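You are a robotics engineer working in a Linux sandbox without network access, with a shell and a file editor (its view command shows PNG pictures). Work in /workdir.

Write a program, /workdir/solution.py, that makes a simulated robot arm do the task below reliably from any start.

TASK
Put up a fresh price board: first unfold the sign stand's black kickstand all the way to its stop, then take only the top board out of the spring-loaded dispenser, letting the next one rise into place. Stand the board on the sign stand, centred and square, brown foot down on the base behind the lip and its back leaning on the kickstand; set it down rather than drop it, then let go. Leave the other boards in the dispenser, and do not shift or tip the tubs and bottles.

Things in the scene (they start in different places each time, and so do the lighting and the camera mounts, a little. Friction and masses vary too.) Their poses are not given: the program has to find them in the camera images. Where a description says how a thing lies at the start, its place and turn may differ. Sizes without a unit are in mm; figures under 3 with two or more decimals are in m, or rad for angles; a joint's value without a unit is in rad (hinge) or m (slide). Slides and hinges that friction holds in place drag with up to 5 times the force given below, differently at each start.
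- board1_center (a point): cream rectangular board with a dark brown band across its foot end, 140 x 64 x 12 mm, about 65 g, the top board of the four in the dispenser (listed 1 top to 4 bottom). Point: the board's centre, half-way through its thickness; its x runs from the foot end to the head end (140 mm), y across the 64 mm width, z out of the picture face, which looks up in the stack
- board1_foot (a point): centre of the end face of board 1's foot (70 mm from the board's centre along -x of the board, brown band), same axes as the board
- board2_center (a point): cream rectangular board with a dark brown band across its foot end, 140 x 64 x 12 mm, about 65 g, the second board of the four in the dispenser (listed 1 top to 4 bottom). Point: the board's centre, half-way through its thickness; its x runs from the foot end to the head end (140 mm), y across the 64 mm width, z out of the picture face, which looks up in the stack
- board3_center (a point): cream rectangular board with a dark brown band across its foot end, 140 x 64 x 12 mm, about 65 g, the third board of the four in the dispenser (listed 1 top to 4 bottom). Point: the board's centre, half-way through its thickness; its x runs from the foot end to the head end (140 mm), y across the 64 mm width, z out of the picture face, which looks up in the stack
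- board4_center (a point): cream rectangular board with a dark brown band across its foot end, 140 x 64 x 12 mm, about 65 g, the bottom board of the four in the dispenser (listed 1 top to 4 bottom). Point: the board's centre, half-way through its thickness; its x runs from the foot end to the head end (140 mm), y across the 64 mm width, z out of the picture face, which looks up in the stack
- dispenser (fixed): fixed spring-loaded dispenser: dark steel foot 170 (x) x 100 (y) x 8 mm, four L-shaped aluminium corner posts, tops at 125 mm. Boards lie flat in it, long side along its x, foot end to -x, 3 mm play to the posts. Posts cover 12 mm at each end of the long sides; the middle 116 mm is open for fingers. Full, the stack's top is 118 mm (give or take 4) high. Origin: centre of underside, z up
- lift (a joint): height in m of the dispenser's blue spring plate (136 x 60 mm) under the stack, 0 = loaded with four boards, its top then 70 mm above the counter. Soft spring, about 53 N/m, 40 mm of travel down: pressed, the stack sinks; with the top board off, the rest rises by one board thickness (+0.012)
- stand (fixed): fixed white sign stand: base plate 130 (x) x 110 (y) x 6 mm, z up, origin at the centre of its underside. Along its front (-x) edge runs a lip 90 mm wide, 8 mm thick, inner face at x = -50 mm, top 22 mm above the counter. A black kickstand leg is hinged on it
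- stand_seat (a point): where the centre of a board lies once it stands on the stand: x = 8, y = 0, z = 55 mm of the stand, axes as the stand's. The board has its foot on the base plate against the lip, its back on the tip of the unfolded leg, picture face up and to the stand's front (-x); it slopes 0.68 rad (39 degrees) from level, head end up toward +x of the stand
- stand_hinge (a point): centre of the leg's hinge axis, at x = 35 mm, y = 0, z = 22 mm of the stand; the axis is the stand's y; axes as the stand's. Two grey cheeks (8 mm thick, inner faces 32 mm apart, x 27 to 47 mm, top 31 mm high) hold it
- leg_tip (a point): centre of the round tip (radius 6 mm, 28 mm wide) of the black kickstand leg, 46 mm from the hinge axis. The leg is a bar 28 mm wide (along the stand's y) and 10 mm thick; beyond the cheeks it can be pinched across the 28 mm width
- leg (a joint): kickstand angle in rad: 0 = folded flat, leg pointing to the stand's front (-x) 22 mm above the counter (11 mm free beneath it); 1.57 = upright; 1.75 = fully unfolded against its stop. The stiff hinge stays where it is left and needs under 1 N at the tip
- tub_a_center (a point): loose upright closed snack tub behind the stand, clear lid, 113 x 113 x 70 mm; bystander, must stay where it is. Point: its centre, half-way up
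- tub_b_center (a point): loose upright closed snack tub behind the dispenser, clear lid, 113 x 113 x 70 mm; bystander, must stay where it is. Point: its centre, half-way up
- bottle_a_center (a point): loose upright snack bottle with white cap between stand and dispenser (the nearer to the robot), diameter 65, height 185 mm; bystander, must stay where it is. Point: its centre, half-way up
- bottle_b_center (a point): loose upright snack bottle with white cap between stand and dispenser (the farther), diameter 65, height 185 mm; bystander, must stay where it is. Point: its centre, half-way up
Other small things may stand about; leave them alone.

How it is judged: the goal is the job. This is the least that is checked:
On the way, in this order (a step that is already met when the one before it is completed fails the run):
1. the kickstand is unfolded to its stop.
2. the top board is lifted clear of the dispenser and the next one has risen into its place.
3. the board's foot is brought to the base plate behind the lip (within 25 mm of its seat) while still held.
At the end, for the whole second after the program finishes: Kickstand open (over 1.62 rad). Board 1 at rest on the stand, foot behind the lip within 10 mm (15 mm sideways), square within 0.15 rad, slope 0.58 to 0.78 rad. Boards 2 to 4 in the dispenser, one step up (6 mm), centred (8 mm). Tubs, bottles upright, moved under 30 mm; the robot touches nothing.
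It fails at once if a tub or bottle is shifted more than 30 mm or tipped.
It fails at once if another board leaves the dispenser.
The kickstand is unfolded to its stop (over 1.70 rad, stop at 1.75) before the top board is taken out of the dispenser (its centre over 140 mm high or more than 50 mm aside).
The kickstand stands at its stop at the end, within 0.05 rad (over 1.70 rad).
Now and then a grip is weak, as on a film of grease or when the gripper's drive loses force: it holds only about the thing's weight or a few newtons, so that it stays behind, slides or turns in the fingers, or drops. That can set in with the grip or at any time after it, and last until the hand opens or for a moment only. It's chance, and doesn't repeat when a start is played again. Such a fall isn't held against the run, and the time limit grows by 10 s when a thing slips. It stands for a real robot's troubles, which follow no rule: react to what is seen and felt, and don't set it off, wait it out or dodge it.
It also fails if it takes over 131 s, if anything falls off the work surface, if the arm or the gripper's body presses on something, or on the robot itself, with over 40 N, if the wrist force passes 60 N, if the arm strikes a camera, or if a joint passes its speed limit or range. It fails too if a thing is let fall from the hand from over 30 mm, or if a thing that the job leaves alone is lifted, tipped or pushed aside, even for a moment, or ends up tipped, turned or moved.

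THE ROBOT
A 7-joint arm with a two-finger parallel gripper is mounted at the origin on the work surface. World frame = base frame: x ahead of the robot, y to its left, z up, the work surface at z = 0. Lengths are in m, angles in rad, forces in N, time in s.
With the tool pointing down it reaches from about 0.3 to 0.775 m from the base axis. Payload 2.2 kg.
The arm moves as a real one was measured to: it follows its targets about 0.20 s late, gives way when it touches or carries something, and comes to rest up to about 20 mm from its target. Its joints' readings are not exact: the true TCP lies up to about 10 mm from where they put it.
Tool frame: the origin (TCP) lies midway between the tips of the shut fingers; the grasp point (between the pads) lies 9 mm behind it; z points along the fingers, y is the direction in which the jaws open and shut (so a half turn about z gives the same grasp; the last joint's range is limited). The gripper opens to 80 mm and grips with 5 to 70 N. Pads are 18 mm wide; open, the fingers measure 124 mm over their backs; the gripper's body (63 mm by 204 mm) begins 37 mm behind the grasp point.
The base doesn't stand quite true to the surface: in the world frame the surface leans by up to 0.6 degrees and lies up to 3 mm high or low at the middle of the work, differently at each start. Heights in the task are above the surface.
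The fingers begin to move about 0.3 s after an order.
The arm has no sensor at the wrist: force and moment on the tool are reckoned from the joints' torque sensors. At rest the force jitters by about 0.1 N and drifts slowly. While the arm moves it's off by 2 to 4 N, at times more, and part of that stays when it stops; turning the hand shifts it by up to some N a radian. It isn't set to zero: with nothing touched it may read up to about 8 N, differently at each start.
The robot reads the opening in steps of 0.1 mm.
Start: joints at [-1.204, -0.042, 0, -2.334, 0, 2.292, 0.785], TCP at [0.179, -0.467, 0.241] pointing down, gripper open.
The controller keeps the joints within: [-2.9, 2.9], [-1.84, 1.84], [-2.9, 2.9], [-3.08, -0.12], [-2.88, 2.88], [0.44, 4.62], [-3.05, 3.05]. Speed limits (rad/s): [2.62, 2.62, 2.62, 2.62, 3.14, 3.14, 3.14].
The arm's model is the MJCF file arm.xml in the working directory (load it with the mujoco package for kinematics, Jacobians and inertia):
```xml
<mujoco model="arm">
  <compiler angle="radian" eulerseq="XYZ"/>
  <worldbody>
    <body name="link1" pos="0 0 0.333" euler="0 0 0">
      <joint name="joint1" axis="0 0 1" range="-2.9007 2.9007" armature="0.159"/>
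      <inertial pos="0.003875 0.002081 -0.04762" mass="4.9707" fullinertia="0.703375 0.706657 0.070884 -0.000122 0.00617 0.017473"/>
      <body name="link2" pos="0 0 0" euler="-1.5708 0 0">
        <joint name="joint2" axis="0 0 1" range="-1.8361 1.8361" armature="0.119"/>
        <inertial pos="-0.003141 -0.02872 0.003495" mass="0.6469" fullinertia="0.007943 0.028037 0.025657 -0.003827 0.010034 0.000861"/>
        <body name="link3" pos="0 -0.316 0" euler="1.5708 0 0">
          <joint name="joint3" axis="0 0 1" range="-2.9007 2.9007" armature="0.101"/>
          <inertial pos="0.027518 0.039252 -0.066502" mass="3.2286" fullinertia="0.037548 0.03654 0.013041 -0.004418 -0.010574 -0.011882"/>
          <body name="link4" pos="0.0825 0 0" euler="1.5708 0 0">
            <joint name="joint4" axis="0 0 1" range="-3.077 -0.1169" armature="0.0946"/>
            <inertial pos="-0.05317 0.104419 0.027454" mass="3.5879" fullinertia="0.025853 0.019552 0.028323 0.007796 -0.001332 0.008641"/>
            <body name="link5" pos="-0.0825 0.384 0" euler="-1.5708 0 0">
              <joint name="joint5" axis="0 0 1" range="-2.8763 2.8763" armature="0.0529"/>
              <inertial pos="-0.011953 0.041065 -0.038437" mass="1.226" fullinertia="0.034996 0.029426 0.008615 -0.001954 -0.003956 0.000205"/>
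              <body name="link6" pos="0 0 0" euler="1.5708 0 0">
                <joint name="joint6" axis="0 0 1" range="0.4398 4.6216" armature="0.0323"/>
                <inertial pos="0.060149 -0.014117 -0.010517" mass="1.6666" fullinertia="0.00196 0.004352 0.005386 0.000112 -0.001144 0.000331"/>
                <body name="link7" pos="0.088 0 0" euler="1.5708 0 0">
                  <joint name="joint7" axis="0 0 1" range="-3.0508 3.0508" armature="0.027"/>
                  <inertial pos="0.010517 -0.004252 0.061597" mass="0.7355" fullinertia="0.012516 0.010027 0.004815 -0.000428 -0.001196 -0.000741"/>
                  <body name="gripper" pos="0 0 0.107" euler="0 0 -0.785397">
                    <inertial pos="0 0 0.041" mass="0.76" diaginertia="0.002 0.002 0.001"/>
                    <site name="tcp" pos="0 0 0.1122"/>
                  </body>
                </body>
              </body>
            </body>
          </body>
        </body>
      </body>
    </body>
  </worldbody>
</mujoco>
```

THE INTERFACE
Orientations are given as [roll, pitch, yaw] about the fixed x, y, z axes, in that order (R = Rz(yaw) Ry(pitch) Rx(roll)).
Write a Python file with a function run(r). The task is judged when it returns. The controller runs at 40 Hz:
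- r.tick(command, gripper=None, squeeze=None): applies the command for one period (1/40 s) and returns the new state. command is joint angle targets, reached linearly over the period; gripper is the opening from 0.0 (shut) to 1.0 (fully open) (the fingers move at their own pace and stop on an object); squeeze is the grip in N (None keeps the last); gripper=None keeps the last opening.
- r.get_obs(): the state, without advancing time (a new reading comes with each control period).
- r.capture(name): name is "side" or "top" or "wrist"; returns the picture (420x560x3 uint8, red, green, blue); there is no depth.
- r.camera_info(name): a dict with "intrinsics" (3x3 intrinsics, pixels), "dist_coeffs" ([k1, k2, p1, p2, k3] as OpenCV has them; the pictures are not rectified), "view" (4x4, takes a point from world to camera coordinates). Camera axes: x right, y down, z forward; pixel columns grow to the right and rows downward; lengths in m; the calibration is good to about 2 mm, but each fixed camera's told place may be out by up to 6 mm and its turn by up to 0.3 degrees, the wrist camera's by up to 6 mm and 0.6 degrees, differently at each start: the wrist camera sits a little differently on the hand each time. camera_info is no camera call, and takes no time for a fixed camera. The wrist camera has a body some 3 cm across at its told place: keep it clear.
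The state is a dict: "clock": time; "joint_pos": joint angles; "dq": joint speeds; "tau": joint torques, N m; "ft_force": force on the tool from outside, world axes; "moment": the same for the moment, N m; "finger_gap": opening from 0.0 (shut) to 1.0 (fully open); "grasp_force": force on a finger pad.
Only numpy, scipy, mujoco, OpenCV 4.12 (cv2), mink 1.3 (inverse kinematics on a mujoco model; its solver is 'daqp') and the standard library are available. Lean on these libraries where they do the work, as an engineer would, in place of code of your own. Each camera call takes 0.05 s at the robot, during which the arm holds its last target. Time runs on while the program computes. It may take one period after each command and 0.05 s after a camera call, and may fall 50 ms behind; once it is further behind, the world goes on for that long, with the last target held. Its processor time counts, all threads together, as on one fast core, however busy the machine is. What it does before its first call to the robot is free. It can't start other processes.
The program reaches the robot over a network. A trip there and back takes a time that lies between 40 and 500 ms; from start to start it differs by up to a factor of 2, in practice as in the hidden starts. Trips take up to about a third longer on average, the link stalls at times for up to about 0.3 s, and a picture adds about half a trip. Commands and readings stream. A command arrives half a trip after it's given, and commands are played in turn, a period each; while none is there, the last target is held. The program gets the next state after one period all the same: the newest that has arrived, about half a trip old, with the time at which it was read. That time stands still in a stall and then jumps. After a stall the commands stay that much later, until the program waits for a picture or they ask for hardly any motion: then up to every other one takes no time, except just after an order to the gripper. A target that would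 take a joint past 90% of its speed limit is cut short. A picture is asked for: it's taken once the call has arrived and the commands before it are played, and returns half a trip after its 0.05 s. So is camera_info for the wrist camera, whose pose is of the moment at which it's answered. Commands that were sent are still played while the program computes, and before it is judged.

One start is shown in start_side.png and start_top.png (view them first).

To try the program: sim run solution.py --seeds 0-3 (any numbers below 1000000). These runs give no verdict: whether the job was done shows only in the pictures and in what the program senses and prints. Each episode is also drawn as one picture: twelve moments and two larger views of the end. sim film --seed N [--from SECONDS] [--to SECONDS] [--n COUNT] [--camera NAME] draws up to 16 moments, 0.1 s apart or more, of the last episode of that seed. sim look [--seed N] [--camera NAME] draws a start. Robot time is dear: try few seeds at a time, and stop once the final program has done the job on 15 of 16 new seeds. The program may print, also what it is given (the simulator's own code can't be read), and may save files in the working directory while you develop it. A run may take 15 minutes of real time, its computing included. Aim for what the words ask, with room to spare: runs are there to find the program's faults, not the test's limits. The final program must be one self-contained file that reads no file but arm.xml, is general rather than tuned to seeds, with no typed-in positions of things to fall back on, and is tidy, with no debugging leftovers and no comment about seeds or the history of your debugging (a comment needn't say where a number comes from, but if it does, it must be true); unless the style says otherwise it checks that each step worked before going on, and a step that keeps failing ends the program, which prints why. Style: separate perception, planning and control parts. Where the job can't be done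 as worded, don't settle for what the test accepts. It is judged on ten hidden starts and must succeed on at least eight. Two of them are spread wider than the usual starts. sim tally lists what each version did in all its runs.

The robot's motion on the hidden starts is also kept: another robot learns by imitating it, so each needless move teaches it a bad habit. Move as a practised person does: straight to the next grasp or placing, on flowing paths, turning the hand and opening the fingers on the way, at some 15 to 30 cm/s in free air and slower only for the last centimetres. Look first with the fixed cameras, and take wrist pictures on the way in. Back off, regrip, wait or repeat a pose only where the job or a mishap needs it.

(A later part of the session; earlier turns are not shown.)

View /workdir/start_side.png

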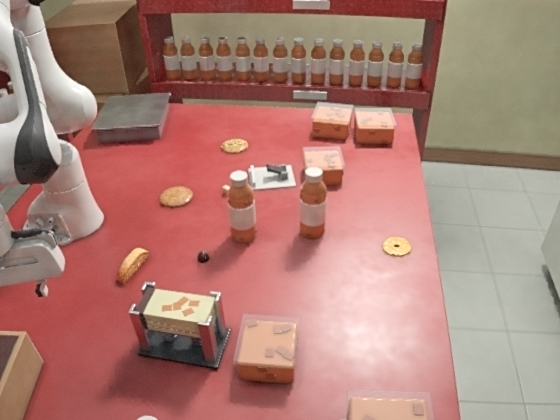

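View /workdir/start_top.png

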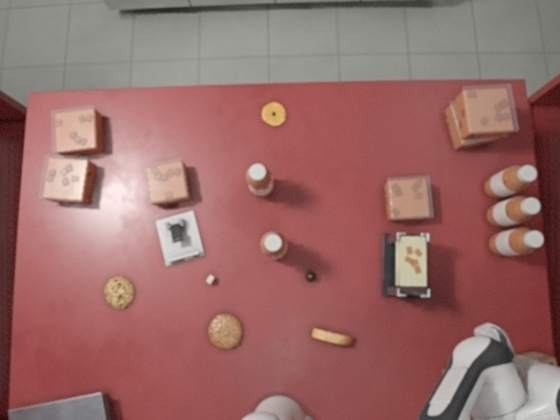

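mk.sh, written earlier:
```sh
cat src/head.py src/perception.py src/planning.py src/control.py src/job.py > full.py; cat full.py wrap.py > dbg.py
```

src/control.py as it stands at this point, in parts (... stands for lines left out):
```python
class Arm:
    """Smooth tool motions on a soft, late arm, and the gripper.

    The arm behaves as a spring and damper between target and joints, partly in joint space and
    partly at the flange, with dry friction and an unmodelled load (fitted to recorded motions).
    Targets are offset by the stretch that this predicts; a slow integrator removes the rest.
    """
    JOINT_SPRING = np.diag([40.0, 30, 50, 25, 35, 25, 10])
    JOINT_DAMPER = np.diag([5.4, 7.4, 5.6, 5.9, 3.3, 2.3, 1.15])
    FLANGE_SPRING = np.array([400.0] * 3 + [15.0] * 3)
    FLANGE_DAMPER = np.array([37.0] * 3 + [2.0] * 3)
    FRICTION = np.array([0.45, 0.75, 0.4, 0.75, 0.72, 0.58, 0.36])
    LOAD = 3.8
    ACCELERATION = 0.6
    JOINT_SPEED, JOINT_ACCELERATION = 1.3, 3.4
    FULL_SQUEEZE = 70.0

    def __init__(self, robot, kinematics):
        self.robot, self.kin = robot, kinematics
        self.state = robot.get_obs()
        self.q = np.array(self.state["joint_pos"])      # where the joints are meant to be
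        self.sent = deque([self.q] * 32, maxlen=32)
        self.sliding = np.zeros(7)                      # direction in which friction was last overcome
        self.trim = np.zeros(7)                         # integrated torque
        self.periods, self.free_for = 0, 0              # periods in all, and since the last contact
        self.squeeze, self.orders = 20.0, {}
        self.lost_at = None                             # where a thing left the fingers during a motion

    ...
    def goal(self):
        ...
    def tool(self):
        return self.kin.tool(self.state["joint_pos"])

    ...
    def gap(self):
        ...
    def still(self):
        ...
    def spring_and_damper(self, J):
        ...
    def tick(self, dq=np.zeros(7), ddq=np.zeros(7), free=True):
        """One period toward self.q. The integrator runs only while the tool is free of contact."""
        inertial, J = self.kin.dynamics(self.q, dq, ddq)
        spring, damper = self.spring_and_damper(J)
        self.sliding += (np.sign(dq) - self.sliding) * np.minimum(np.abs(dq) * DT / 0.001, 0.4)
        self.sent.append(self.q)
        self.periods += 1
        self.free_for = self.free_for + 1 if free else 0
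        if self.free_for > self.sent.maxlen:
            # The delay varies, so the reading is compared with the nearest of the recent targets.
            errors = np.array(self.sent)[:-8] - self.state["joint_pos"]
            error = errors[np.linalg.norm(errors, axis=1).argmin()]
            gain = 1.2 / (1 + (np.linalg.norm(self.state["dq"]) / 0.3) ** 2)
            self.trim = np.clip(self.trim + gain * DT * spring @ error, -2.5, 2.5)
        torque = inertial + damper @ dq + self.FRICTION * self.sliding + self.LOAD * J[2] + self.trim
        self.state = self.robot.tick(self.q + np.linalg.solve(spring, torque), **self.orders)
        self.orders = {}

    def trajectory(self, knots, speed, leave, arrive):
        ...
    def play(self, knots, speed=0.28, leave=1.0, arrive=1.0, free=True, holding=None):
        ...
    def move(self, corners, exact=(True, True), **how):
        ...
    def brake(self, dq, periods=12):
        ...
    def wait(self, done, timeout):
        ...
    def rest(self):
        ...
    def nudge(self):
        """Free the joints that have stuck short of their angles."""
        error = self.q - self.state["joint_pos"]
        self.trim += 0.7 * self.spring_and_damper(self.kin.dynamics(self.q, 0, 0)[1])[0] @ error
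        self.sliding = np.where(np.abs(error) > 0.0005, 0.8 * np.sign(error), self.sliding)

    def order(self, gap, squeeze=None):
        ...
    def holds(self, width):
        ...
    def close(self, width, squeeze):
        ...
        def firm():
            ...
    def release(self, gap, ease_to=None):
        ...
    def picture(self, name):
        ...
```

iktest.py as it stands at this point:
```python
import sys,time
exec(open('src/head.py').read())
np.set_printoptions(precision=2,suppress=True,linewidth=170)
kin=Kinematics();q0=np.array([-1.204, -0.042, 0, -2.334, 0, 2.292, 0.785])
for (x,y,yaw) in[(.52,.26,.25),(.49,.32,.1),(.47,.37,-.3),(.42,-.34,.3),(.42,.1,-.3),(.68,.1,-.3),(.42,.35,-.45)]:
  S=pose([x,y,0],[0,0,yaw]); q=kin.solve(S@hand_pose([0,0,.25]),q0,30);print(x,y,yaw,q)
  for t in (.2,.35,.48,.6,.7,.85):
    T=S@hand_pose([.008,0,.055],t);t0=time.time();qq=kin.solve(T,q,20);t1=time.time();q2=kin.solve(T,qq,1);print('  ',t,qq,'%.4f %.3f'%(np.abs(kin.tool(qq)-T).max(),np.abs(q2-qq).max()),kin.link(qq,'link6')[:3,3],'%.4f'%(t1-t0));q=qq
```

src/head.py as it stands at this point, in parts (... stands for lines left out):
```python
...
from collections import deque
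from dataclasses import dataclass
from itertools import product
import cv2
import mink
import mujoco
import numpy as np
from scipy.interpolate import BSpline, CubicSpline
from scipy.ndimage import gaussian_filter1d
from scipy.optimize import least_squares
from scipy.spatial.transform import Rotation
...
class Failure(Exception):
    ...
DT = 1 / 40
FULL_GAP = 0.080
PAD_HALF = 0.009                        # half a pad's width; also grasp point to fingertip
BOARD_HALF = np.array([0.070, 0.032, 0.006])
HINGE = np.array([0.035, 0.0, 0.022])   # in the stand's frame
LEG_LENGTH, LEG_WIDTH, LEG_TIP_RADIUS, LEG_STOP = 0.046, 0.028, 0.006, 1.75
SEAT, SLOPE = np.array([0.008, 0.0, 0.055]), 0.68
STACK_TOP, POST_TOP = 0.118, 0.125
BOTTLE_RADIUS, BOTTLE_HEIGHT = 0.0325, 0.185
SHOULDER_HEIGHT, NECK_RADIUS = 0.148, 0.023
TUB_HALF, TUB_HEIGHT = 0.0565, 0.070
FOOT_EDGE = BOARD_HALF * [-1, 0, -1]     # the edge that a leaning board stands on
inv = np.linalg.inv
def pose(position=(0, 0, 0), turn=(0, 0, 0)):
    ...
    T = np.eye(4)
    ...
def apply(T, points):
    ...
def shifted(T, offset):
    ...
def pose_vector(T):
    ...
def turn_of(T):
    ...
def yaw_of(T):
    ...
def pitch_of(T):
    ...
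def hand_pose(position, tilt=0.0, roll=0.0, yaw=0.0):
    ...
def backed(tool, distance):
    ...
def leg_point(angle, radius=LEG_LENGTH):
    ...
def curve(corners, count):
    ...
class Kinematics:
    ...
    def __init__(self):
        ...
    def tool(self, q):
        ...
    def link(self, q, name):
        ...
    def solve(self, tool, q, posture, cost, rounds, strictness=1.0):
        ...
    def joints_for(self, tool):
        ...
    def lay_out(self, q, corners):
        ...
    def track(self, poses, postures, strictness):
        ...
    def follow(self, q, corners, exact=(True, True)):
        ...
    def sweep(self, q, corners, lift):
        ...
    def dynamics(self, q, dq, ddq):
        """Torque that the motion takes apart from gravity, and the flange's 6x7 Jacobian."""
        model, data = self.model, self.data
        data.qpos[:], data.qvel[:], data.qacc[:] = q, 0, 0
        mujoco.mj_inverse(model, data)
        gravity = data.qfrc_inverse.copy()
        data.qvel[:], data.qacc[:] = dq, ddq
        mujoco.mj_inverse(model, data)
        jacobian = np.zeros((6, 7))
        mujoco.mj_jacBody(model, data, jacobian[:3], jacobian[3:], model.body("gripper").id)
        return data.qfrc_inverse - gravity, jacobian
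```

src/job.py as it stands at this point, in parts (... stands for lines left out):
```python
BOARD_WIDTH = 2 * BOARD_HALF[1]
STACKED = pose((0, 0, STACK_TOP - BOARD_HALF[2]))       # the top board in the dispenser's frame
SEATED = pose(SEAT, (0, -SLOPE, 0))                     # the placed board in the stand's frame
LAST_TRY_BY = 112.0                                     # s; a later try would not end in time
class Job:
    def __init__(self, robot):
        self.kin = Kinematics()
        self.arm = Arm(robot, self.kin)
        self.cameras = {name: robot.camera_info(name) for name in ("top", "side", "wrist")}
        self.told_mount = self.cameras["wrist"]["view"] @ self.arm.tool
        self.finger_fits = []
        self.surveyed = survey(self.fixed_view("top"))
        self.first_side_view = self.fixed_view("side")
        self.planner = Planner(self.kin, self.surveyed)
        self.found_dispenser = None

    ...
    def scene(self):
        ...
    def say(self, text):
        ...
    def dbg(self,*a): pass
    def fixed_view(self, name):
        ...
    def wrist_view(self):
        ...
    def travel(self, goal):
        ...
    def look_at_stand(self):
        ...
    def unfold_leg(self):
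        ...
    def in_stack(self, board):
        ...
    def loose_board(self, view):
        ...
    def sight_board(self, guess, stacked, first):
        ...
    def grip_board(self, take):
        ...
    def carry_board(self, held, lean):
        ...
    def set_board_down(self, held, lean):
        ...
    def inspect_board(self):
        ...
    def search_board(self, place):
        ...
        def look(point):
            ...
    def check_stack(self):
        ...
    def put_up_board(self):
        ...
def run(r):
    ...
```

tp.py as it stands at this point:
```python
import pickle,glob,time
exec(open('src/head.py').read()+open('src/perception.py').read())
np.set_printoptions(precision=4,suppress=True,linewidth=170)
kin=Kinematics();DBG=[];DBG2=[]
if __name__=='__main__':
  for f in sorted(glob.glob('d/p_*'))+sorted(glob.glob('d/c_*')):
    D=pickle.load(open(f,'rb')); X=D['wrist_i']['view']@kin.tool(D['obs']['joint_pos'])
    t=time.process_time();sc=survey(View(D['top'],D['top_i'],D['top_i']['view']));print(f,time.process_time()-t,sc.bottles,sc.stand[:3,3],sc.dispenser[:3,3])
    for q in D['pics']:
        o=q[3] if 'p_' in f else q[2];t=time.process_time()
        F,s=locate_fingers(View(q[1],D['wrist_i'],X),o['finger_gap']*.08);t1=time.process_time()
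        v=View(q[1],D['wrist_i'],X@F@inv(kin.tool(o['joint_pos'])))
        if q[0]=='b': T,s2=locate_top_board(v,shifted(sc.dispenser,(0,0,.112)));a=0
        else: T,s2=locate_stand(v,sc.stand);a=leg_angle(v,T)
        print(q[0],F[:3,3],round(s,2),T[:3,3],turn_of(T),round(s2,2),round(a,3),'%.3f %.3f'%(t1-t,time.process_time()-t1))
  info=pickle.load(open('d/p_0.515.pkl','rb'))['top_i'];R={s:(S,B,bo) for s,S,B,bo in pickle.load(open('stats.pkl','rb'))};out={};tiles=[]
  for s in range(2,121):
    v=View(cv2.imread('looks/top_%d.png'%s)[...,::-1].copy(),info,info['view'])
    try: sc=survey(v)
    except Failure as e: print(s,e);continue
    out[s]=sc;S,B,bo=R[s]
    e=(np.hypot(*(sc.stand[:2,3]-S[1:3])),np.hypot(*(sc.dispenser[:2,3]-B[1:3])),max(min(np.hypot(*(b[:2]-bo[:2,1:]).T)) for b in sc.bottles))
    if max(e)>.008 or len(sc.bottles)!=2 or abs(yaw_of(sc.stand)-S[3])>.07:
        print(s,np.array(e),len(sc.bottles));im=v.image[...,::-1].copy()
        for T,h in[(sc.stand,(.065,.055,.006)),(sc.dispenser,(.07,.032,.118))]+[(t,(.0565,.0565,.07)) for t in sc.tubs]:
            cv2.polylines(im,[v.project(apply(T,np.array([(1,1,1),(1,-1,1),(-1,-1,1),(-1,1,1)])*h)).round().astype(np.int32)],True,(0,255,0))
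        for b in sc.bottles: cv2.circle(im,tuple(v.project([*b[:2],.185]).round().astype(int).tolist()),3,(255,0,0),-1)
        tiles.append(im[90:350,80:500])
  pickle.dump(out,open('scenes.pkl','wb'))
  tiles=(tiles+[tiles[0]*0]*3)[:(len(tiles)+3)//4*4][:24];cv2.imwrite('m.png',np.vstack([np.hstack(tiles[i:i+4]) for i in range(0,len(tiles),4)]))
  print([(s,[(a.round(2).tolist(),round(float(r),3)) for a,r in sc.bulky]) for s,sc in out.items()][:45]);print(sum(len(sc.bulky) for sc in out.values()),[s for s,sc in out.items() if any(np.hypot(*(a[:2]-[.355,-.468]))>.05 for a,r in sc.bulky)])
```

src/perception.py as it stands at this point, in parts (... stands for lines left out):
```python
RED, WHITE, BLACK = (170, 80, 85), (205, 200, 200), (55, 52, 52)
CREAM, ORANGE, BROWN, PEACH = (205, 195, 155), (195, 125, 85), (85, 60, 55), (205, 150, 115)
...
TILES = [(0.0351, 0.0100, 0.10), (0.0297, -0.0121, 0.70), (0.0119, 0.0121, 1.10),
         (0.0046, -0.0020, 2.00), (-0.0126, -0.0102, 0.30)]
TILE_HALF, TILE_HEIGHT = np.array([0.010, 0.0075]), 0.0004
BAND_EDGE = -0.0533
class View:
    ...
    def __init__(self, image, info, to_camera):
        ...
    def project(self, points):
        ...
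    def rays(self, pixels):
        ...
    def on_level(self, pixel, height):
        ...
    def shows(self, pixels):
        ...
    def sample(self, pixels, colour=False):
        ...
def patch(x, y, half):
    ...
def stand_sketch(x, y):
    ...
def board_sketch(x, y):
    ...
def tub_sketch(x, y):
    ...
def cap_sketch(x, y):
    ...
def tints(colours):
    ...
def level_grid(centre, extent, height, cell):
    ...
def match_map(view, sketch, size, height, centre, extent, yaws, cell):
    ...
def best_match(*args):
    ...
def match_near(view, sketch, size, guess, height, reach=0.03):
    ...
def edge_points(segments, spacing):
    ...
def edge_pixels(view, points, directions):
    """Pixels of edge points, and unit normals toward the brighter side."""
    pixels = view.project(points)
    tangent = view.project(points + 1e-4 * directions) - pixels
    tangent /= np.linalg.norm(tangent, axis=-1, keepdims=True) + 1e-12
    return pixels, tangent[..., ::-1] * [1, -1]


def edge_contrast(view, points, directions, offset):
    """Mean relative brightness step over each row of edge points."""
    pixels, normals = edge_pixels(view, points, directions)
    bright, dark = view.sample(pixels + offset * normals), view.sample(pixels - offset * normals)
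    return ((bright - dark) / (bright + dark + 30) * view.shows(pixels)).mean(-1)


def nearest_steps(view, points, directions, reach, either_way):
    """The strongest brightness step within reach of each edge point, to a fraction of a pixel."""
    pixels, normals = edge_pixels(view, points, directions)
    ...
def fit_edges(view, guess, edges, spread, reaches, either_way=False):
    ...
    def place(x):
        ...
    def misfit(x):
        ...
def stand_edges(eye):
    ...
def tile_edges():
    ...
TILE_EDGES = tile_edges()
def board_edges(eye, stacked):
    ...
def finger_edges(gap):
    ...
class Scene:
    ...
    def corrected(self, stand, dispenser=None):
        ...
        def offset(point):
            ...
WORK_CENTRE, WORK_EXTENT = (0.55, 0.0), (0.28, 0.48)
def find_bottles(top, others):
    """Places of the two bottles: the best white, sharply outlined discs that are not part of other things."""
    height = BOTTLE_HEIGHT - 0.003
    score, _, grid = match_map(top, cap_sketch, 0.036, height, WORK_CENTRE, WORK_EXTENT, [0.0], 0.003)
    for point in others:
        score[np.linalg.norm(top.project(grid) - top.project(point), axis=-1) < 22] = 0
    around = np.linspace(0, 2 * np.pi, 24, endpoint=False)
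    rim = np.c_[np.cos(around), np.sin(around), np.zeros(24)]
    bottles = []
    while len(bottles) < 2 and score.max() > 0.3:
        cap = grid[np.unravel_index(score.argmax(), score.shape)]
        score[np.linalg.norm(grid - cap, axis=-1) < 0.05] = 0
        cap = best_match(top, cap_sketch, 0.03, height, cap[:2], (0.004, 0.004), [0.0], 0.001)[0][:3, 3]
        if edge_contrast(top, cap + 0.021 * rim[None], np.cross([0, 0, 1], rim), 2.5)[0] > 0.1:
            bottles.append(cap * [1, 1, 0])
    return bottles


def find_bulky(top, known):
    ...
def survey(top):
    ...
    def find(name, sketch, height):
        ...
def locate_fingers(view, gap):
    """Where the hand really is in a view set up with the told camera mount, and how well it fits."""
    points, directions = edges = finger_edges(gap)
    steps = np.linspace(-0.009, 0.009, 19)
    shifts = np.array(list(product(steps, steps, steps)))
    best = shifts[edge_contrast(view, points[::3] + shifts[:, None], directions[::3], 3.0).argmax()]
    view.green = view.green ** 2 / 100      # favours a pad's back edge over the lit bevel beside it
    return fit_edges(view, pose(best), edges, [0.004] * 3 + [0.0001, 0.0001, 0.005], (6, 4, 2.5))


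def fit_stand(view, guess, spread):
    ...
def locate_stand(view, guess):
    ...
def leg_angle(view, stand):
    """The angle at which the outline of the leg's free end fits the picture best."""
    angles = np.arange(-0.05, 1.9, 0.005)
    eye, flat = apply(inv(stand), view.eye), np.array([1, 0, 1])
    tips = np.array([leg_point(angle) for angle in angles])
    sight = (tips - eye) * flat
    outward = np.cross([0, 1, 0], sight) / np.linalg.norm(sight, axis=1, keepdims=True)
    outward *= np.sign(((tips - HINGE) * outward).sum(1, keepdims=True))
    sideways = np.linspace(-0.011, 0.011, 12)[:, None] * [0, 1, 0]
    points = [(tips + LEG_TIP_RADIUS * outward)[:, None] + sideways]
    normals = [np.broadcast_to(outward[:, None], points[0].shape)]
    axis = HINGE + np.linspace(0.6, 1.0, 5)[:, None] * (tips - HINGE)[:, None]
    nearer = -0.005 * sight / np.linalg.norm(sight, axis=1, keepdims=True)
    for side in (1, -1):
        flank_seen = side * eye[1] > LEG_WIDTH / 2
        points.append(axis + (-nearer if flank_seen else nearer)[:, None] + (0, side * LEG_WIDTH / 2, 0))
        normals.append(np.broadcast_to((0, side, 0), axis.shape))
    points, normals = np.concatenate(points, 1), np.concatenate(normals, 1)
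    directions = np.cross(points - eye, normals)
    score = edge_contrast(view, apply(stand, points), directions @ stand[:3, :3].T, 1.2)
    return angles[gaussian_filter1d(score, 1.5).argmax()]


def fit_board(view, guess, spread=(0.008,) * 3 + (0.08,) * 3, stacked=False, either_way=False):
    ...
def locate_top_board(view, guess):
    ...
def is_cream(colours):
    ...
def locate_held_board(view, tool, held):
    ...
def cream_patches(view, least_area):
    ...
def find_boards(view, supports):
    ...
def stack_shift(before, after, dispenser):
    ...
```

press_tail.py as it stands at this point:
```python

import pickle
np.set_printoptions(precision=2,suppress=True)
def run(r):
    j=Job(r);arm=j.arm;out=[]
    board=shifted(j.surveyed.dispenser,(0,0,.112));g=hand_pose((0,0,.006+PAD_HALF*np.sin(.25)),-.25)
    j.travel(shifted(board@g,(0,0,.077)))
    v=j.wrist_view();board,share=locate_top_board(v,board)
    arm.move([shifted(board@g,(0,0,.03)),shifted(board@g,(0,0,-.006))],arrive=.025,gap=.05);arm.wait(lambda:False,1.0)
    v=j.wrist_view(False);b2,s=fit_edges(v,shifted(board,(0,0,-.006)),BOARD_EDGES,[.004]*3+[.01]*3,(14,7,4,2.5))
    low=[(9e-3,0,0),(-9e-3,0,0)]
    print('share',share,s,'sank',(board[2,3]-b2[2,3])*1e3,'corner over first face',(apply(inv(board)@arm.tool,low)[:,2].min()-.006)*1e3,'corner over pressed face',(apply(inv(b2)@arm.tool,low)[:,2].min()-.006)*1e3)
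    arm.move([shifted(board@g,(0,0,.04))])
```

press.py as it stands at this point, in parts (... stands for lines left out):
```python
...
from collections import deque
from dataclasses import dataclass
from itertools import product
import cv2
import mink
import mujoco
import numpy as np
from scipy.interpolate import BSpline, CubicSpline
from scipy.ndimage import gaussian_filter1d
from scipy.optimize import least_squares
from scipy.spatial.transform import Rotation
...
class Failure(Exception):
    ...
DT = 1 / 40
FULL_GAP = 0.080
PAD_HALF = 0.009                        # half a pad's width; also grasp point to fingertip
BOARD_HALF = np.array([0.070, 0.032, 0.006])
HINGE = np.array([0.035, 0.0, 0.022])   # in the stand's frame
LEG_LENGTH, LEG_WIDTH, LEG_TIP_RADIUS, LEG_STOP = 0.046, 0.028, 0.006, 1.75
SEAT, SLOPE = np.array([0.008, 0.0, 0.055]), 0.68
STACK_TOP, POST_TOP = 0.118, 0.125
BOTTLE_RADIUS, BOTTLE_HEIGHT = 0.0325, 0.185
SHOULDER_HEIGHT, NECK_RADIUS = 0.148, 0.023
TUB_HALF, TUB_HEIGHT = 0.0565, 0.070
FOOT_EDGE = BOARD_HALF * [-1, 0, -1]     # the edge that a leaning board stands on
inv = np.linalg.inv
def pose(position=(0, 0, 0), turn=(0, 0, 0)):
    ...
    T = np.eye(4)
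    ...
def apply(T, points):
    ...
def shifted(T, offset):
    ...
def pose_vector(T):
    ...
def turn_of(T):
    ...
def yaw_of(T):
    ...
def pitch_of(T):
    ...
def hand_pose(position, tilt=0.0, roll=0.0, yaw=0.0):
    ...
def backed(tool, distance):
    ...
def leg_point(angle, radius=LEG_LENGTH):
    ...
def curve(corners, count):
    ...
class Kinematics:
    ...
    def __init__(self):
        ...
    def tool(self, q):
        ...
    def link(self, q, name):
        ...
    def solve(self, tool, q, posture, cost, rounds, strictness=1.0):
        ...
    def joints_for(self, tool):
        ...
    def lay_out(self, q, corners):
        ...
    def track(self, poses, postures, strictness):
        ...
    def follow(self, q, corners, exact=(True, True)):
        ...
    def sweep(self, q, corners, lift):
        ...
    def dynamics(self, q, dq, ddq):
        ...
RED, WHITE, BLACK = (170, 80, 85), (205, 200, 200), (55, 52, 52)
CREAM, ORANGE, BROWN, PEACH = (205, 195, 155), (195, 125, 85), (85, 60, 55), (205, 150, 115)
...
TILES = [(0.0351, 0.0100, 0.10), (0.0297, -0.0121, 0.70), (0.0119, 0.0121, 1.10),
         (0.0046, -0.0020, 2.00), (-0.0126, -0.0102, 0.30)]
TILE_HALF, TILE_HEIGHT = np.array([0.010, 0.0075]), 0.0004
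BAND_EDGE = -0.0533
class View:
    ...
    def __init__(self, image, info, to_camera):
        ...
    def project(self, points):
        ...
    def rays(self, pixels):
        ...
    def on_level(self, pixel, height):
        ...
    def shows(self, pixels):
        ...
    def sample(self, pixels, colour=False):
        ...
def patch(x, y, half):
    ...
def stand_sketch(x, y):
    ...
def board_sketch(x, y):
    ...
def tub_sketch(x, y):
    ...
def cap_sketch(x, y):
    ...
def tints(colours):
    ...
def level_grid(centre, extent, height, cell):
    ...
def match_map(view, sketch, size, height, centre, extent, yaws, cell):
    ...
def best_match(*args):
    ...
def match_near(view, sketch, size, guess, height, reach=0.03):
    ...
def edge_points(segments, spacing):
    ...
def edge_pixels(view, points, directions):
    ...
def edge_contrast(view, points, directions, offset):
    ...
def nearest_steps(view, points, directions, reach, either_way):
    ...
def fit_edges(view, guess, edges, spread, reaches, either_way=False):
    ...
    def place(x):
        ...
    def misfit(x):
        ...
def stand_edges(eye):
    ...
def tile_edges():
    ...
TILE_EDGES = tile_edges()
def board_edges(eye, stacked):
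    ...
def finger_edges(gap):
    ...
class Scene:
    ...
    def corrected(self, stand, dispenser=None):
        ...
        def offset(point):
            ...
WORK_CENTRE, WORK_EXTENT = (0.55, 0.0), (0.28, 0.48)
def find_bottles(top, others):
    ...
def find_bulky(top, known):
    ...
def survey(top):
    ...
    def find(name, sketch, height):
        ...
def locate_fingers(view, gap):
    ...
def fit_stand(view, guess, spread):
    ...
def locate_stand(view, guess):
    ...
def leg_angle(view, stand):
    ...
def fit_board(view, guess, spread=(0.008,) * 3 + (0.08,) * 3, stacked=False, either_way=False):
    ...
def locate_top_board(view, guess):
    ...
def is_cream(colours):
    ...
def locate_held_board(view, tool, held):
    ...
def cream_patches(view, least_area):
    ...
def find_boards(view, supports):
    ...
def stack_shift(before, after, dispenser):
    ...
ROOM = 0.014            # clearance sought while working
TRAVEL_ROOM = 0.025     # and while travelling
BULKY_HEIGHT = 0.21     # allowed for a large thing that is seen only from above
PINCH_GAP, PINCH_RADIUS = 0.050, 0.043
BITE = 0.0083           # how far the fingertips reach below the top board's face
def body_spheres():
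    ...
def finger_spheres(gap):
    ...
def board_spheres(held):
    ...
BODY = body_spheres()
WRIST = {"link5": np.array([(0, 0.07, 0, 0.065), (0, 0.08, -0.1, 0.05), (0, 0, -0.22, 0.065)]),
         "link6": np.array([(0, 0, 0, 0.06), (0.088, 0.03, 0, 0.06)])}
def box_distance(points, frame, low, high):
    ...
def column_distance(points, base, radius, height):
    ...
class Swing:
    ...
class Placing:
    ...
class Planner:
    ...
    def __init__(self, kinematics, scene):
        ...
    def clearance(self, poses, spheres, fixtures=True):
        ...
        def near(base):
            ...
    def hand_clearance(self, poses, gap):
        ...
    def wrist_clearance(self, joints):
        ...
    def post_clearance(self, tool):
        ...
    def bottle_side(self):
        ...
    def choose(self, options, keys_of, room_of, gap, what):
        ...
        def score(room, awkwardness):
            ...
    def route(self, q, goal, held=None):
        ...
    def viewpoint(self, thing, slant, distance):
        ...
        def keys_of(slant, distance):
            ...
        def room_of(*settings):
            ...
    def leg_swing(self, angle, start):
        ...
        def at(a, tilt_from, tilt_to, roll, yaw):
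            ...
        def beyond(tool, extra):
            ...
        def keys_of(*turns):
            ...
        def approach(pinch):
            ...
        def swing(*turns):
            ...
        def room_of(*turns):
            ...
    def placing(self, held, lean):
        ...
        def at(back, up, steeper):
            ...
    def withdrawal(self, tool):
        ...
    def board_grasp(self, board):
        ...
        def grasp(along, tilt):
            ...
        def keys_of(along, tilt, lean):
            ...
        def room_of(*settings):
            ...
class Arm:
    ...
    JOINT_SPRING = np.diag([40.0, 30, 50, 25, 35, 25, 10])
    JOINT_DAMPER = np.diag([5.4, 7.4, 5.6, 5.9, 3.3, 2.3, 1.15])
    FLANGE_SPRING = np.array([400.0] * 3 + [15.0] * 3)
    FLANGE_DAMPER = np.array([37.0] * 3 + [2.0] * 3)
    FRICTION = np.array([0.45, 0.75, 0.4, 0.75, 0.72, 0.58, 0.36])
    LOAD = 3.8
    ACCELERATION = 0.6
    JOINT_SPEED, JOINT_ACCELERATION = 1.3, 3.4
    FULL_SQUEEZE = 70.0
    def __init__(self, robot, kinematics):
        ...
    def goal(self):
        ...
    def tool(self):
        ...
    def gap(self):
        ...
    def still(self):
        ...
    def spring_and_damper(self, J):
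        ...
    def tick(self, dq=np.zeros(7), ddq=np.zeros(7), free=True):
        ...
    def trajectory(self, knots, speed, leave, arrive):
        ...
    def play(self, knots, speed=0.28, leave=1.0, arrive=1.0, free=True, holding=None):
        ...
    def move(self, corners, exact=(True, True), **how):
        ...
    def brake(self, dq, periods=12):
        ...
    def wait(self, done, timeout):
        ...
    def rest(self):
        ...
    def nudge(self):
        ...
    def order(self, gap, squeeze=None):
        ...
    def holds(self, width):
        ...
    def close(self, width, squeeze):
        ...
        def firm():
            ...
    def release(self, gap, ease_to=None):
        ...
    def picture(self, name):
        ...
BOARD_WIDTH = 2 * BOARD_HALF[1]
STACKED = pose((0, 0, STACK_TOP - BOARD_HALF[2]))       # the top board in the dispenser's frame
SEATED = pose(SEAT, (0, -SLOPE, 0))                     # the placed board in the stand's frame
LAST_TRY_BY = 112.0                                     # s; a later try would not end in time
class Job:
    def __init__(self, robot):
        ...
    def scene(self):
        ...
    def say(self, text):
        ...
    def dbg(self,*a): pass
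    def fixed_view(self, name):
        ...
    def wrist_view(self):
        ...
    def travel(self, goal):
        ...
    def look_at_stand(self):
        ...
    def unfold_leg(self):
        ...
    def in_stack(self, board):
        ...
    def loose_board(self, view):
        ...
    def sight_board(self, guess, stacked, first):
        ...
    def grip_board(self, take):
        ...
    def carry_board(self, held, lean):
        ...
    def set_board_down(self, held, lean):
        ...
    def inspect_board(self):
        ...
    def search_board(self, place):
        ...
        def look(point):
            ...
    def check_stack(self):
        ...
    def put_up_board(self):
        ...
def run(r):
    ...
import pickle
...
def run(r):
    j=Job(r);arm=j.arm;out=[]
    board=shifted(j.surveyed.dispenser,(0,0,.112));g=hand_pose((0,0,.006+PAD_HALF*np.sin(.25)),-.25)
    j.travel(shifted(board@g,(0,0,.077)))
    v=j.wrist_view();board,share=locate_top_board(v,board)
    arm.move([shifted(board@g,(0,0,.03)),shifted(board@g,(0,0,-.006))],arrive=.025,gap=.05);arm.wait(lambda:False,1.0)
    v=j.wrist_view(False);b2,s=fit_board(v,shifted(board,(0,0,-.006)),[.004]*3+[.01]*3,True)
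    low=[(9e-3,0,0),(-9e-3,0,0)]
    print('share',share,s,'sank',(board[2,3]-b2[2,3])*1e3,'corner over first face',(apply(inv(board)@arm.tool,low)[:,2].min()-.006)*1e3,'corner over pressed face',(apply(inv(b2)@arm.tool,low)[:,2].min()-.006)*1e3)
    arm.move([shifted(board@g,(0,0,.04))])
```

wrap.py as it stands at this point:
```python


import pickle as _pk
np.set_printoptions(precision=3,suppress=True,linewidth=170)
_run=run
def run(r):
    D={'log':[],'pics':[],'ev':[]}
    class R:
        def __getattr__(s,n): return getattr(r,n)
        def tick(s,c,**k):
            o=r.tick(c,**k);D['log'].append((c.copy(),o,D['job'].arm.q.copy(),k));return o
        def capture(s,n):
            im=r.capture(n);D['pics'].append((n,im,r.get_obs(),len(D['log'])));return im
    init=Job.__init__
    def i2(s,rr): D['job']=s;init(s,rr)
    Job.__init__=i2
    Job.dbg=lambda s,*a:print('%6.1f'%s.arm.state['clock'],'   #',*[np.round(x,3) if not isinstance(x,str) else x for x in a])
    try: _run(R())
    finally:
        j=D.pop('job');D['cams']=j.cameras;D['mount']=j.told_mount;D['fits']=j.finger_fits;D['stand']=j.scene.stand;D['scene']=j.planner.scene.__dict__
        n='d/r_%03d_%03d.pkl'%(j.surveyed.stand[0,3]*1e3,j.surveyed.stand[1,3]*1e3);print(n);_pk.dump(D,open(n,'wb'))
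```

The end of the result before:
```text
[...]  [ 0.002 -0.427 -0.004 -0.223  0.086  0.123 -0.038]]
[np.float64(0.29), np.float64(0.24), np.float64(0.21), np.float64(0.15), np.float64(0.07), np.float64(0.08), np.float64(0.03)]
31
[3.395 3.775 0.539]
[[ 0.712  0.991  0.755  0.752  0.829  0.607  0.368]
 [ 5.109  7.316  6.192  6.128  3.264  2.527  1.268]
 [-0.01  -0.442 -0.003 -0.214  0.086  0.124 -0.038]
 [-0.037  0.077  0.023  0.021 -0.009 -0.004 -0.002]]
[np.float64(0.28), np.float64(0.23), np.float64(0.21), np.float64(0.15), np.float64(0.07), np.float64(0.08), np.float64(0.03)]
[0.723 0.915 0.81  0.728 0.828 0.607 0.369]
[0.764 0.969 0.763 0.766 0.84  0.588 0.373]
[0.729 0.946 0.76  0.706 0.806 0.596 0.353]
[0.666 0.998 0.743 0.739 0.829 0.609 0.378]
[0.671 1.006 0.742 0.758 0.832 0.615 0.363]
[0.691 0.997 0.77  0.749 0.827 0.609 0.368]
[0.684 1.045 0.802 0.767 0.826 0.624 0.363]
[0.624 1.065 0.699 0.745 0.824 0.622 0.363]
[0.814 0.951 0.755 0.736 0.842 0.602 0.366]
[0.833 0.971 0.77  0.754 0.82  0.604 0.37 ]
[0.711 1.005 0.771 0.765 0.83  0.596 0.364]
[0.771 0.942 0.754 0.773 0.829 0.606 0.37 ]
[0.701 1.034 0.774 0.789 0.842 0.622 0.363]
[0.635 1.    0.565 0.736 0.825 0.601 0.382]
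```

```bash
cd /workdir; python - <<'E'
s=open('src/control.py').read()
s=s.replace("[5.4, 7.4, 5.6, 5.9, 3.3, 2.3, 1.15]","[5.2, 7.25, 6.2, 6.1, 3.27, 2.52, 1.27]").replace("[0.45, 0.75, 0.4, 0.75, 0.72, 0.58, 0.36]","[0.66, 0.9, 0.68, 0.7, 0.78, 0.58, 0.35]")
s=s.replace("    LOAD = 3.8\n","    LOAD, BIAS = 3.4, np.array([0, -0.43, 0, -0.22, 0.09, 0.12, -0.04])\n    # True minus read joint angles, fitted to wrist pictures of the stand from different poses.\n    READING_OFFSET = np.array([0, 0.004, 0.007, -0.011, 0.010, 0.013, 0])\n")
s=s.replace('self.q = np.array(self.state["joint_pos"])      #','self.q = self.joints                            #')
s=s.replace('''    @property
    def goal(''','''    @property
    def joints(self):
        return self.state["joint_pos"] + self.READING_OFFSET

    @property
    def goal(''')
s=s.replace('self.kin.tool(self.state["joint_pos"])','self.kin.tool(self.joints)').replace('- self.state["joint_pos"]\n','- self.joints\n')
s=s.replace("inertial, J = self","inertial, J, rise = self").replace("self.LOAD * J[2] + self.trim","self.LOAD * rise + self.BIAS + self.trim")
s=s.replace("        self.state = self.robot.tick(self.q + np.linalg.solve(spring, torque), **self.orders)","        target = self.q + np.linalg.solve(spring, torque) - self.READING_OFFSET\n        self.state = self.robot.tick(target, **self.orders)")
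open('src/control.py','w').write(s)
s=open('src/head.py').read()
s=s.replace('''"""Torque that the motion takes apart from gravity, and the flange's 6x7 Jacobian."""''','''"""Torque that the motion takes apart from gravity, the flange's Jacobian, and the tool's for height."""''')
s=s.replace("        jacobian = np.zeros((6, 7))\n        mujoco.mj_jacBody(model, data, jacobian[:3], jacobian[3:], model.body(\"gripper\").id)\n        return data.qfrc_inverse - gravity, jacobian","        flange, tool = np.zeros((6, 7)), np.zeros((3, 7))\n        mujoco.mj_jacBody(model, data, flange[:3], flange[3:], model.body(\"gripper\").id)\n        mujoco.mj_jacSite(model, data, tool, None, model.site(\"tcp\").id)\n        return data.qfrc_inverse - gravity, flange, tool[2]")
open('src/head.py','w').write(s)
s=open('src/job.py').read()
s=s.replace('["view"] @ self.arm.tool\n','["view"] @ self.kin.tool(self.arm.state["joint_pos"])\n')
open('src/job.py','w').write(s)
s=open('src/perception.py').read()
s=s.replace('''def edge_contrast(view, points, directions, offset):
    """Mean relative brightness step over each row of edge points."""
    pixels, normals = edge_pixels(view, points, directions)
    bright, dark = view.sample(pixels + offset * normals), view.sample(pixels - offset * normals)
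''','''def edge_contrast(view, points, directions, offsets):
    """Mean relative brightness step over each row of edge points; it must hold at all the offsets."""
    pixels, normals = edge_pixels(view, points, directions)
    bright = np.min([view.sample(pixels + offset * normals) for offset in offsets], 0)
    dark = view.sample(pixels - offsets[0] * normals)
''').replace("rim), 2.5)","rim), [2.5])").replace("directions[::3], 3.0)","directions[::3], [3.0])").replace("stand[:3, :3].T, 1.2)","stand[:3, :3].T, [1.2, 3.5, 6, 9])")
open('src/perception.py','w').write(s)
s=open('press_tail.py').read()
s=s.replace("    arm.move([shifted(board@g,(0,0,.03))","    arm.order(.05);arm.move([shifted(board@g,(0,0,.03))").replace(",gap=.05)",")").replace("wrist_view(False)","wrist_view()").replace("fit_edges(v,shifted(board,(0,0,-.006)),BOARD_EDGES,[.004]*3+[.01]*3,(14,7,4,2.5))","fit_board(v,shifted(board,(0,0,-.006)),[.004]*3+[.01]*3,True)").replace("'share'","'PRESS'")
open('press_tail.py','w').write(s)
E
cat > tl.py <<'E'
from tp import *
OFF=np.array([0, 0.004, 0.007, -0.011, 0.010, 0.013, 0])
for f in sorted(glob.glob('d/r_*')):
    D=pickle.load(open(f,'rb'));X=D['mount']@pose(*np.split(np.median(D['fits'],0),2));o=[]
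    for q in D['pics']:
        tool=kin.tool(q[2]['joint_pos']+OFF)
        if q[0]!='wrist' : continue
        if np.linalg.norm(tool[:2,3]-D['stand'][:2,3])>.13: break
        v=View(q[1],D['cams']['wrist'],X@inv(tool));T,s=locate_stand(v,D['stand']);o.append((round(float(leg_angle(v,T)),3),(T[:3,3]*1e3).round(1).tolist()))
    print(f,o)
E
export OMP_NUM_THREADS=1 OPENBLAS_NUM_THREADS=1; python tl.py; sh mk.sh; cat full.py press_tail.py > press.py; sim run press.py --seeds 3,14,24 | grep -A6 printed
```

```text
d/r_420_133.pkl [(0.26, [416.0, 130.0, -0.8]), (1.78, [414.6, 130.0, -1.0])]
d/r_428_283.pkl [(0.115, [433.1, 277.6, 2.2]), (1.77, [431.8, 277.3, 1.4])]
d/r_450_-140.pkl [(0.2, [445.2, -142.4, 1.9]), (1.775, [443.8, -142.9, 0.1])]
d/r_483_240.pkl [(0.17, [481.6, 246.5, -1.6]), (1.775, [480.6, 246.2, -2.2])]
d/r_508_-253.pkl [(0.165, [507.6, -248.1, 4.1]), (0.035, [507.0, -248.1, 3.9]), (1.77, [507.1, -247.8, 3.7])]
d/r_518_268.pkl [(0.335, [511.7, 268.0, -1.4]), (1.775, [510.2, 267.7, -2.9])]
d/r_538_-283.pkl [(0.33, [532.3, -284.8, -2.0]), (1.785, [531.2, -283.9, -3.5])]
d/r_540_-300.pkl [(0.2, [535.2, -303.9, 4.5]), (1.78, [534.3, -303.6, 2.9])]
d/r_550_-130.pkl [(0.415, [554.7, -128.2, 2.7]), (1.78, [553.6, -128.6, 2.0])]
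d/r_575_105.pkl [(0.29, [577.0, 104.9, -1.5]), (1.73, [576.1, 105.6, -2.5])]
d/r_580_-113.pkl [(0.13, [575.5, -116.8, -2.5]), (1.71, [574.3, -117.0, -3.5]), (1.77, [574.5, -117.1, -3.3])]
d/r_580_155.pkl [(0.46, [578.9, 157.5, 2.7]), (1.765, [578.0, 157.4, 2.2])]
d/r_602_-260.pkl [(0.33, [606.6, -258.2, 1.4]), (1.785, [605.4, -258.1, 0.1])]
d/r_638_202.pkl [(0.08, [638.3, 206.5, -0.4]), (1.77, [636.8, 205.5, -2.7])]
  printed:
    PRESS 1.0 0.8026315789473685 sank 5.151285742427958 corner over first face -5.342928137074019 corner over pressed face -0.09042588622887315
seed 14: ran (10.79 s, 0.3 s of it while the program computed)
  peaks (forces smoothed over 0.04 s; joint_speed as a share of its limit): {'wrist_N': 1.08, 'joint_speed': 0.23}
  printed:
    PRESS 0.9743589743589743 0.7551020408163265 sank 5.047073942987327 corner over first face -5.309847474380772 corner over pressed face -0.18185081378238077
seed 24: ran (9.19 s, 0.31 s of it while the program computed)
  peaks (forces smoothed over 0.04 s; joint_speed as a share of its limit): {'wrist_N': 1.08, 'joint_speed': 0.23}
  printed:
    PRESS 0.9743589743589743 0.7804878048780488 sank 5.324496333902376 corner over first face -4.8871477276986495 corner over pressed face 0.4905946294104175
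seed 3 drawn, picture: /workdir/pics/film_31_3.png
seed 14 drawn, picture: /workdir/pics/film_31_14.png
seed 24 drawn, picture: /workdir/pics/film_31_24.png
3 run
```

```bash
cd /workdir; python - <<'E'
s=open('wrap.py').read()
s=s.replace("            o=r.tick(c,**k);","""            if k.get('squeeze')==40 and k.get('gripper')==0 and 'g' not in D: D['g']=len(D['log']);D['N']=DROPS[int(D['job'].surveyed.stand[0,3]*1e3)%len(DROPS)] if DROPS else 1e9;DROPS and print('drop at',D['N'])
            if 'g' in D and len(D['log'])==D['g']+D['N']: k=dict(gripper=.85)
            if 'g' in D and len(D['log'])==D['g']+D['N']+12: k=dict(gripper=0.)
            o=r.tick(c,**k);""").replace("_run=run","_run=run;DROPS=[]")
open('wrap.py','w').write(s)
E
sh mk.sh; sim run dbg.py --seeds 26-31 | grep -v 'fingers\|drawn\|printed\|# stand\|# board'; sed 's/DROPS=\[\]/DROPS=[60,80,100,120]/' dbg.py > drop.py; sim run drop.py --seeds 2,9,21,25 | grep -v '# fingers\|printed\|# stand\|kickstand'
```

```text
seed 26: ran (25.19 s, 0.66 s of it while the program computed)
  peaks (forces smoothed over 0.04 s; joint_speed as a share of its limit): {'wrist_N': 10.51, 'joint_speed': 0.34}
      4.4 s  kickstand at 0.14 rad
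       4.4    # room 21.439
     10.4 s  kickstand at its stop (reads 1.78 rad)
      13.6    # room 23.586 0.0 -0.25 0.0
      15.7    # grip 63.151 [ 0.448 -0.007  0.567]
      19.5    # inhand [-0.728  0.15   0.705] [ 0.009  0.003 -0.003]
      21.0    # pressed [5.105 1.325 4.89 ]
      23.1    # final 0.848 0.78
     23.1 s  board's foot [ 0.9  1.5 -0.9] mm from its seat, slope 0.67 rad, turned 0.00 rad
      23.7    # stack -0.002
     23.7 s  done
    d/r_562_-210.pkl
seed 27: ran (26.92 s, 0.92 s of it while the program computed)
  peaks (forces smoothed over 0.04 s; joint_speed as a share of its limit): {'wrist_N': 15.27, 'joint_speed': 0.42}
      5.8 s  kickstand at 0.49 rad
       5.8    # room 12.32
     12.1 s  kickstand at its stop (reads 1.75 rad)
      15.2    # room 16.847 0.0 -0.37 -0.0
      17.3    # grip 63.151 [ 0.095 -0.232 -0.449]
      21.0    # inhand [-1.861  0.155  0.273] [ 0.     0.003 -0.002]
      22.6    # pressed [ 4.16  -1.063  3.16 ]
      24.8    # final 0.674 0.788
     24.8 s  board's foot [ 0.2 -0.9 -0.6] mm from its seat, slope 0.69 rad, turned 0.00 rad
      25.4    # stack 0.002
     25.4 s  done
    d/r_638_115.pkl
seed 28: ran (25.96 s, 0.68 s of it while the program computed)
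  peaks (forces smoothed over 0.04 s; joint_speed as a share of its limit): {'wrist_N': 10.13, 'joint_speed': 0.36}
      4.1 s  kickstand at 0.47 rad
       4.1    # room 36.3
     10.0 s  kickstand at its stop (reads 1.76 rad)
      13.7    # room 20.17 0.0 -0.37 0.0
      15.9    # grip 63.05 [0.21  0.343 0.618]
      20.0    # inhand [-2.1    0.968  0.343] [ 0.002  0.005 -0.   ]
      21.6    # pressed [ 3.983 -0.859  3.87 ]
      23.8    # final 0.772 0.712
     23.8 s  board's foot [-0.7 -2.  -1.2] mm from its seat, slope 0.68 rad, turned 0.01 rad
      24.5    # stack -0.0
     24.5 s  done
    d/r_433_-322.pkl
seed 29: ran (26.12 s, 1.11 s of it while the program computed)
  peaks (forces smoothed over 0.04 s; joint_speed as a share of its limit): {'wrist_N': 10.3, 'joint_speed': 0.38}
      4.8 s  kickstand at 0.35 rad
       4.8    # room 14.025
     11.0 s  kickstand at its stop (reads 1.77 rad)
      14.0    # room 13.204 0.0 -0.5 0.0
      16.2    # grip 63.151 [-0.471 -0.195  0.687]
      20.0    # inhand [-1.386 -0.242 -1.321] [-0.003  0.012 -0.003]
      21.8    # pressed [3.725 0.952 4.978]
      23.9    # final 0.982 0.712
     23.9 s  board's foot [-0.1  1.4 -1.7] mm from its seat, slope 0.67 rad, turned 0.01 rad
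      24.6    # stack -1
     24.6 s  the dispenser is hidden from the side camera
     24.6 s  done
    d/r_610_-157.pkl
seed 30: ran (24.1 s, 0.78 s of it while the program computed)
  peaks (forces smoothed over 0.04 s; joint_speed as a share of its limit): {'wrist_N': 11.28, 'joint_speed': 0.35}
      4.0 s  kickstand at 0.43 rad
       4.0    # room 23.954
      9.6 s  kickstand at its stop (reads 1.77 rad)
      12.8    # room 24.371 0.0 -0.25 0.0
      14.8    # grip 63.151 [ 0.194 -0.069  0.177]
      18.4    # inhand [-1.964  0.212  0.267] [ 0.015  0.006 -0.003]
      20.2    # pressed [5.236 1.084 4.246]
      22.2    # final 0.804 0.797
     22.2 s  board's foot [ 0.4  1.4 -1.2] mm from its seat, slope 0.68 rad, turned 0.00 rad
      22.7    # stack -0.0
     22.7 s  done
    d/r_540_-222.pkl
seed 31: ran (26.22 s, 0.96 s of it while the program computed)
  peaks (forces smoothed over 0.04 s; joint_speed as a share of its limit): {'wrist_N': 10.26, 'joint_speed': 0.46}
      5.4 s  kickstand at 0.21 rad
       5.4    # room 12.085
     11.7 s  kickstand at its stop (reads 1.77 rad)
      14.7    # room 14.295 0.014 -0.5 -0.0
      16.9    # grip 63.253 [ 0.201 -0.32   0.207]
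      20.1    # inhand [-0.812 -0.167  1.614] [-0.001 -0.007  0.   ]
      21.9    # pressed [ 3.95  -1.423  4.115]
      24.1    # final 0.871 0.771
     24.1 s  board's foot [-0.1 -2.4 -1.7] mm from its seat, slope 0.67 rad, turned 0.00 rad
      24.7    # stack -0.0
     24.7 s  done
    d/r_618_085.pkl
6 run
seed 2: ran (34.62 s, 1.52 s of it while the program computed)
  peaks (forces smoothed over 0.04 s; joint_speed as a share of its limit): {'wrist_N': 10.2, 'joint_speed': 0.42}
       4.1    # room 31.14
      13.4    # board [412.271 263.292 112.136] [ 0.009 -0.007 -0.242] 1.0
      13.4    # room 23.619 0.0 -0.25 0.0
    drop at 100
      15.5    # grip 63.05 [ 0.524 -0.14   0.655]
     18.6 s  the board is not in the fingers
      24.3    # room 19.152 0.0 -0.25 0.0
      26.7    # grip 63.151 [0.094 0.013 0.633]
      29.0    # inhand [-1.346  0.418  0.108] [-0.002 -0.001 -0.002]
      30.5    # pressed [4.822 0.001 4.275]
      32.6    # final 0.853 0.788
     32.6 s  board's foot [ 0.6 -1.  -1.1] mm from its seat, slope 0.67 rad, turned 0.00 rad
      33.1    # stack -0.0
     33.1 s  done
    d/r_538_-283.pkl
seed 9: ran (38.86 s, 1.53 s of it while the program computed)
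  peaks (forces smoothed over 0.04 s; joint_speed as a share of its limit): {'wrist_N': 10.15, 'joint_speed': 0.42}
       6.2    # room 31.346
      16.0    # board [ 589.872 -249.853  111.168] [ 0.003 -0.006  0.178] 0.985
      16.0    # room 23.791 0.0 -0.25 -0.0
    drop at 100
      18.3    # grip 63.151 [ 0.272 -0.077  0.505]
     21.4 s  the board is not in the fingers
      27.4    # room 22.163 0.0 -0.25 -0.0
      30.0    # grip 63.151 [ 0.077 -0.36   0.361]
      32.5    # inhand [-1.745 -0.053  0.284] [-0.001  0.001 -0.001]
      34.2    # pressed [ 4.06  -0.219  4.048]
      36.5    # final 0.857 0.788
     36.5 s  board's foot [ 0.7 -0.  -0.7] mm from its seat, slope 0.67 rad, turned -0.00 rad
      37.3    # stack -0.0
     37.3 s  done
    d/r_518_268.pkl
seed 21: ran (32.48 s, 2.98 s of it while the program computed)
  peaks (forces smoothed over 0.04 s; joint_speed as a share of its limit): {'wrist_N': 9.94, 'joint_speed': 0.42}
       4.6    # room 25.257
      14.2    # board [505.991 257.683 112.103] [-0.004  0.002 -0.243] 0.99
      14.2    # room 23.469 0.0 -0.25 0.0
    drop at 60
      16.4    # grip 63.151 [0.466 0.159 0.489]
     18.6 s  the board is not in the fingers
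      24.6    # room 25.0 0.0 -0.25 0.0
      28.2    # grip 56.968 [-0.279  0.483  0.529]
     28.2 s  the board is not in the fingers
    Stopped: there is no room for the hand to take and place the board
    d/r_540_-300.pkl
seed 25: ran (42.88 s, 3.77 s of it while the program computed)
  peaks (forces smoothed over 0.04 s; joint_speed as a share of its limit): {'wrist_N': 24.86, 'joint_speed': 0.47}
       4.9    # room 31.346
      13.9    # board [527.449 102.403 111.542] [-0.002 -0.001 -0.085] 0.985
      13.9    # room 11.034 0.042 -0.37 0.0
    drop at 100
      16.2    # grip 63.05 [ 0.38  -0.004 -0.103]
     19.4 s  the board is not in the fingers
      25.2    # room 5.661 0.014 -0.1 0.0
      28.2    # grip 57.88 [-2.645 -9.742 18.788]
     28.2 s  the board is not in the fingers
      30.8    # room -9.172 -0.028 -0.1 0.0
      33.8    # grip 63.253 [-0.78   0.491  2.192]
      36.7    # inhand [ 1.668 -0.225  3.694] [-0.03  -0.011 -0.023]
      38.3    # pressed [4.613 0.518 6.479]
      40.6    # final 0.813 0.754
     40.6 s  board's foot [ 1.2  2.2 -1.2] mm from its seat, slope 0.67 rad, turned 0.00 rad
      41.3    # stack -0.0
     41.3 s  done
    d/r_602_-260.pkl
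seed 2 drawn, picture: /workdir/pics/film_41_2.png
seed 9 drawn, picture: /workdir/pics/film_41_9.png
seed 21 drawn, picture: /workdir/pics/film_41_21.png
seed 25 drawn, picture: /workdir/pics/film_41_25.png
4 run
```

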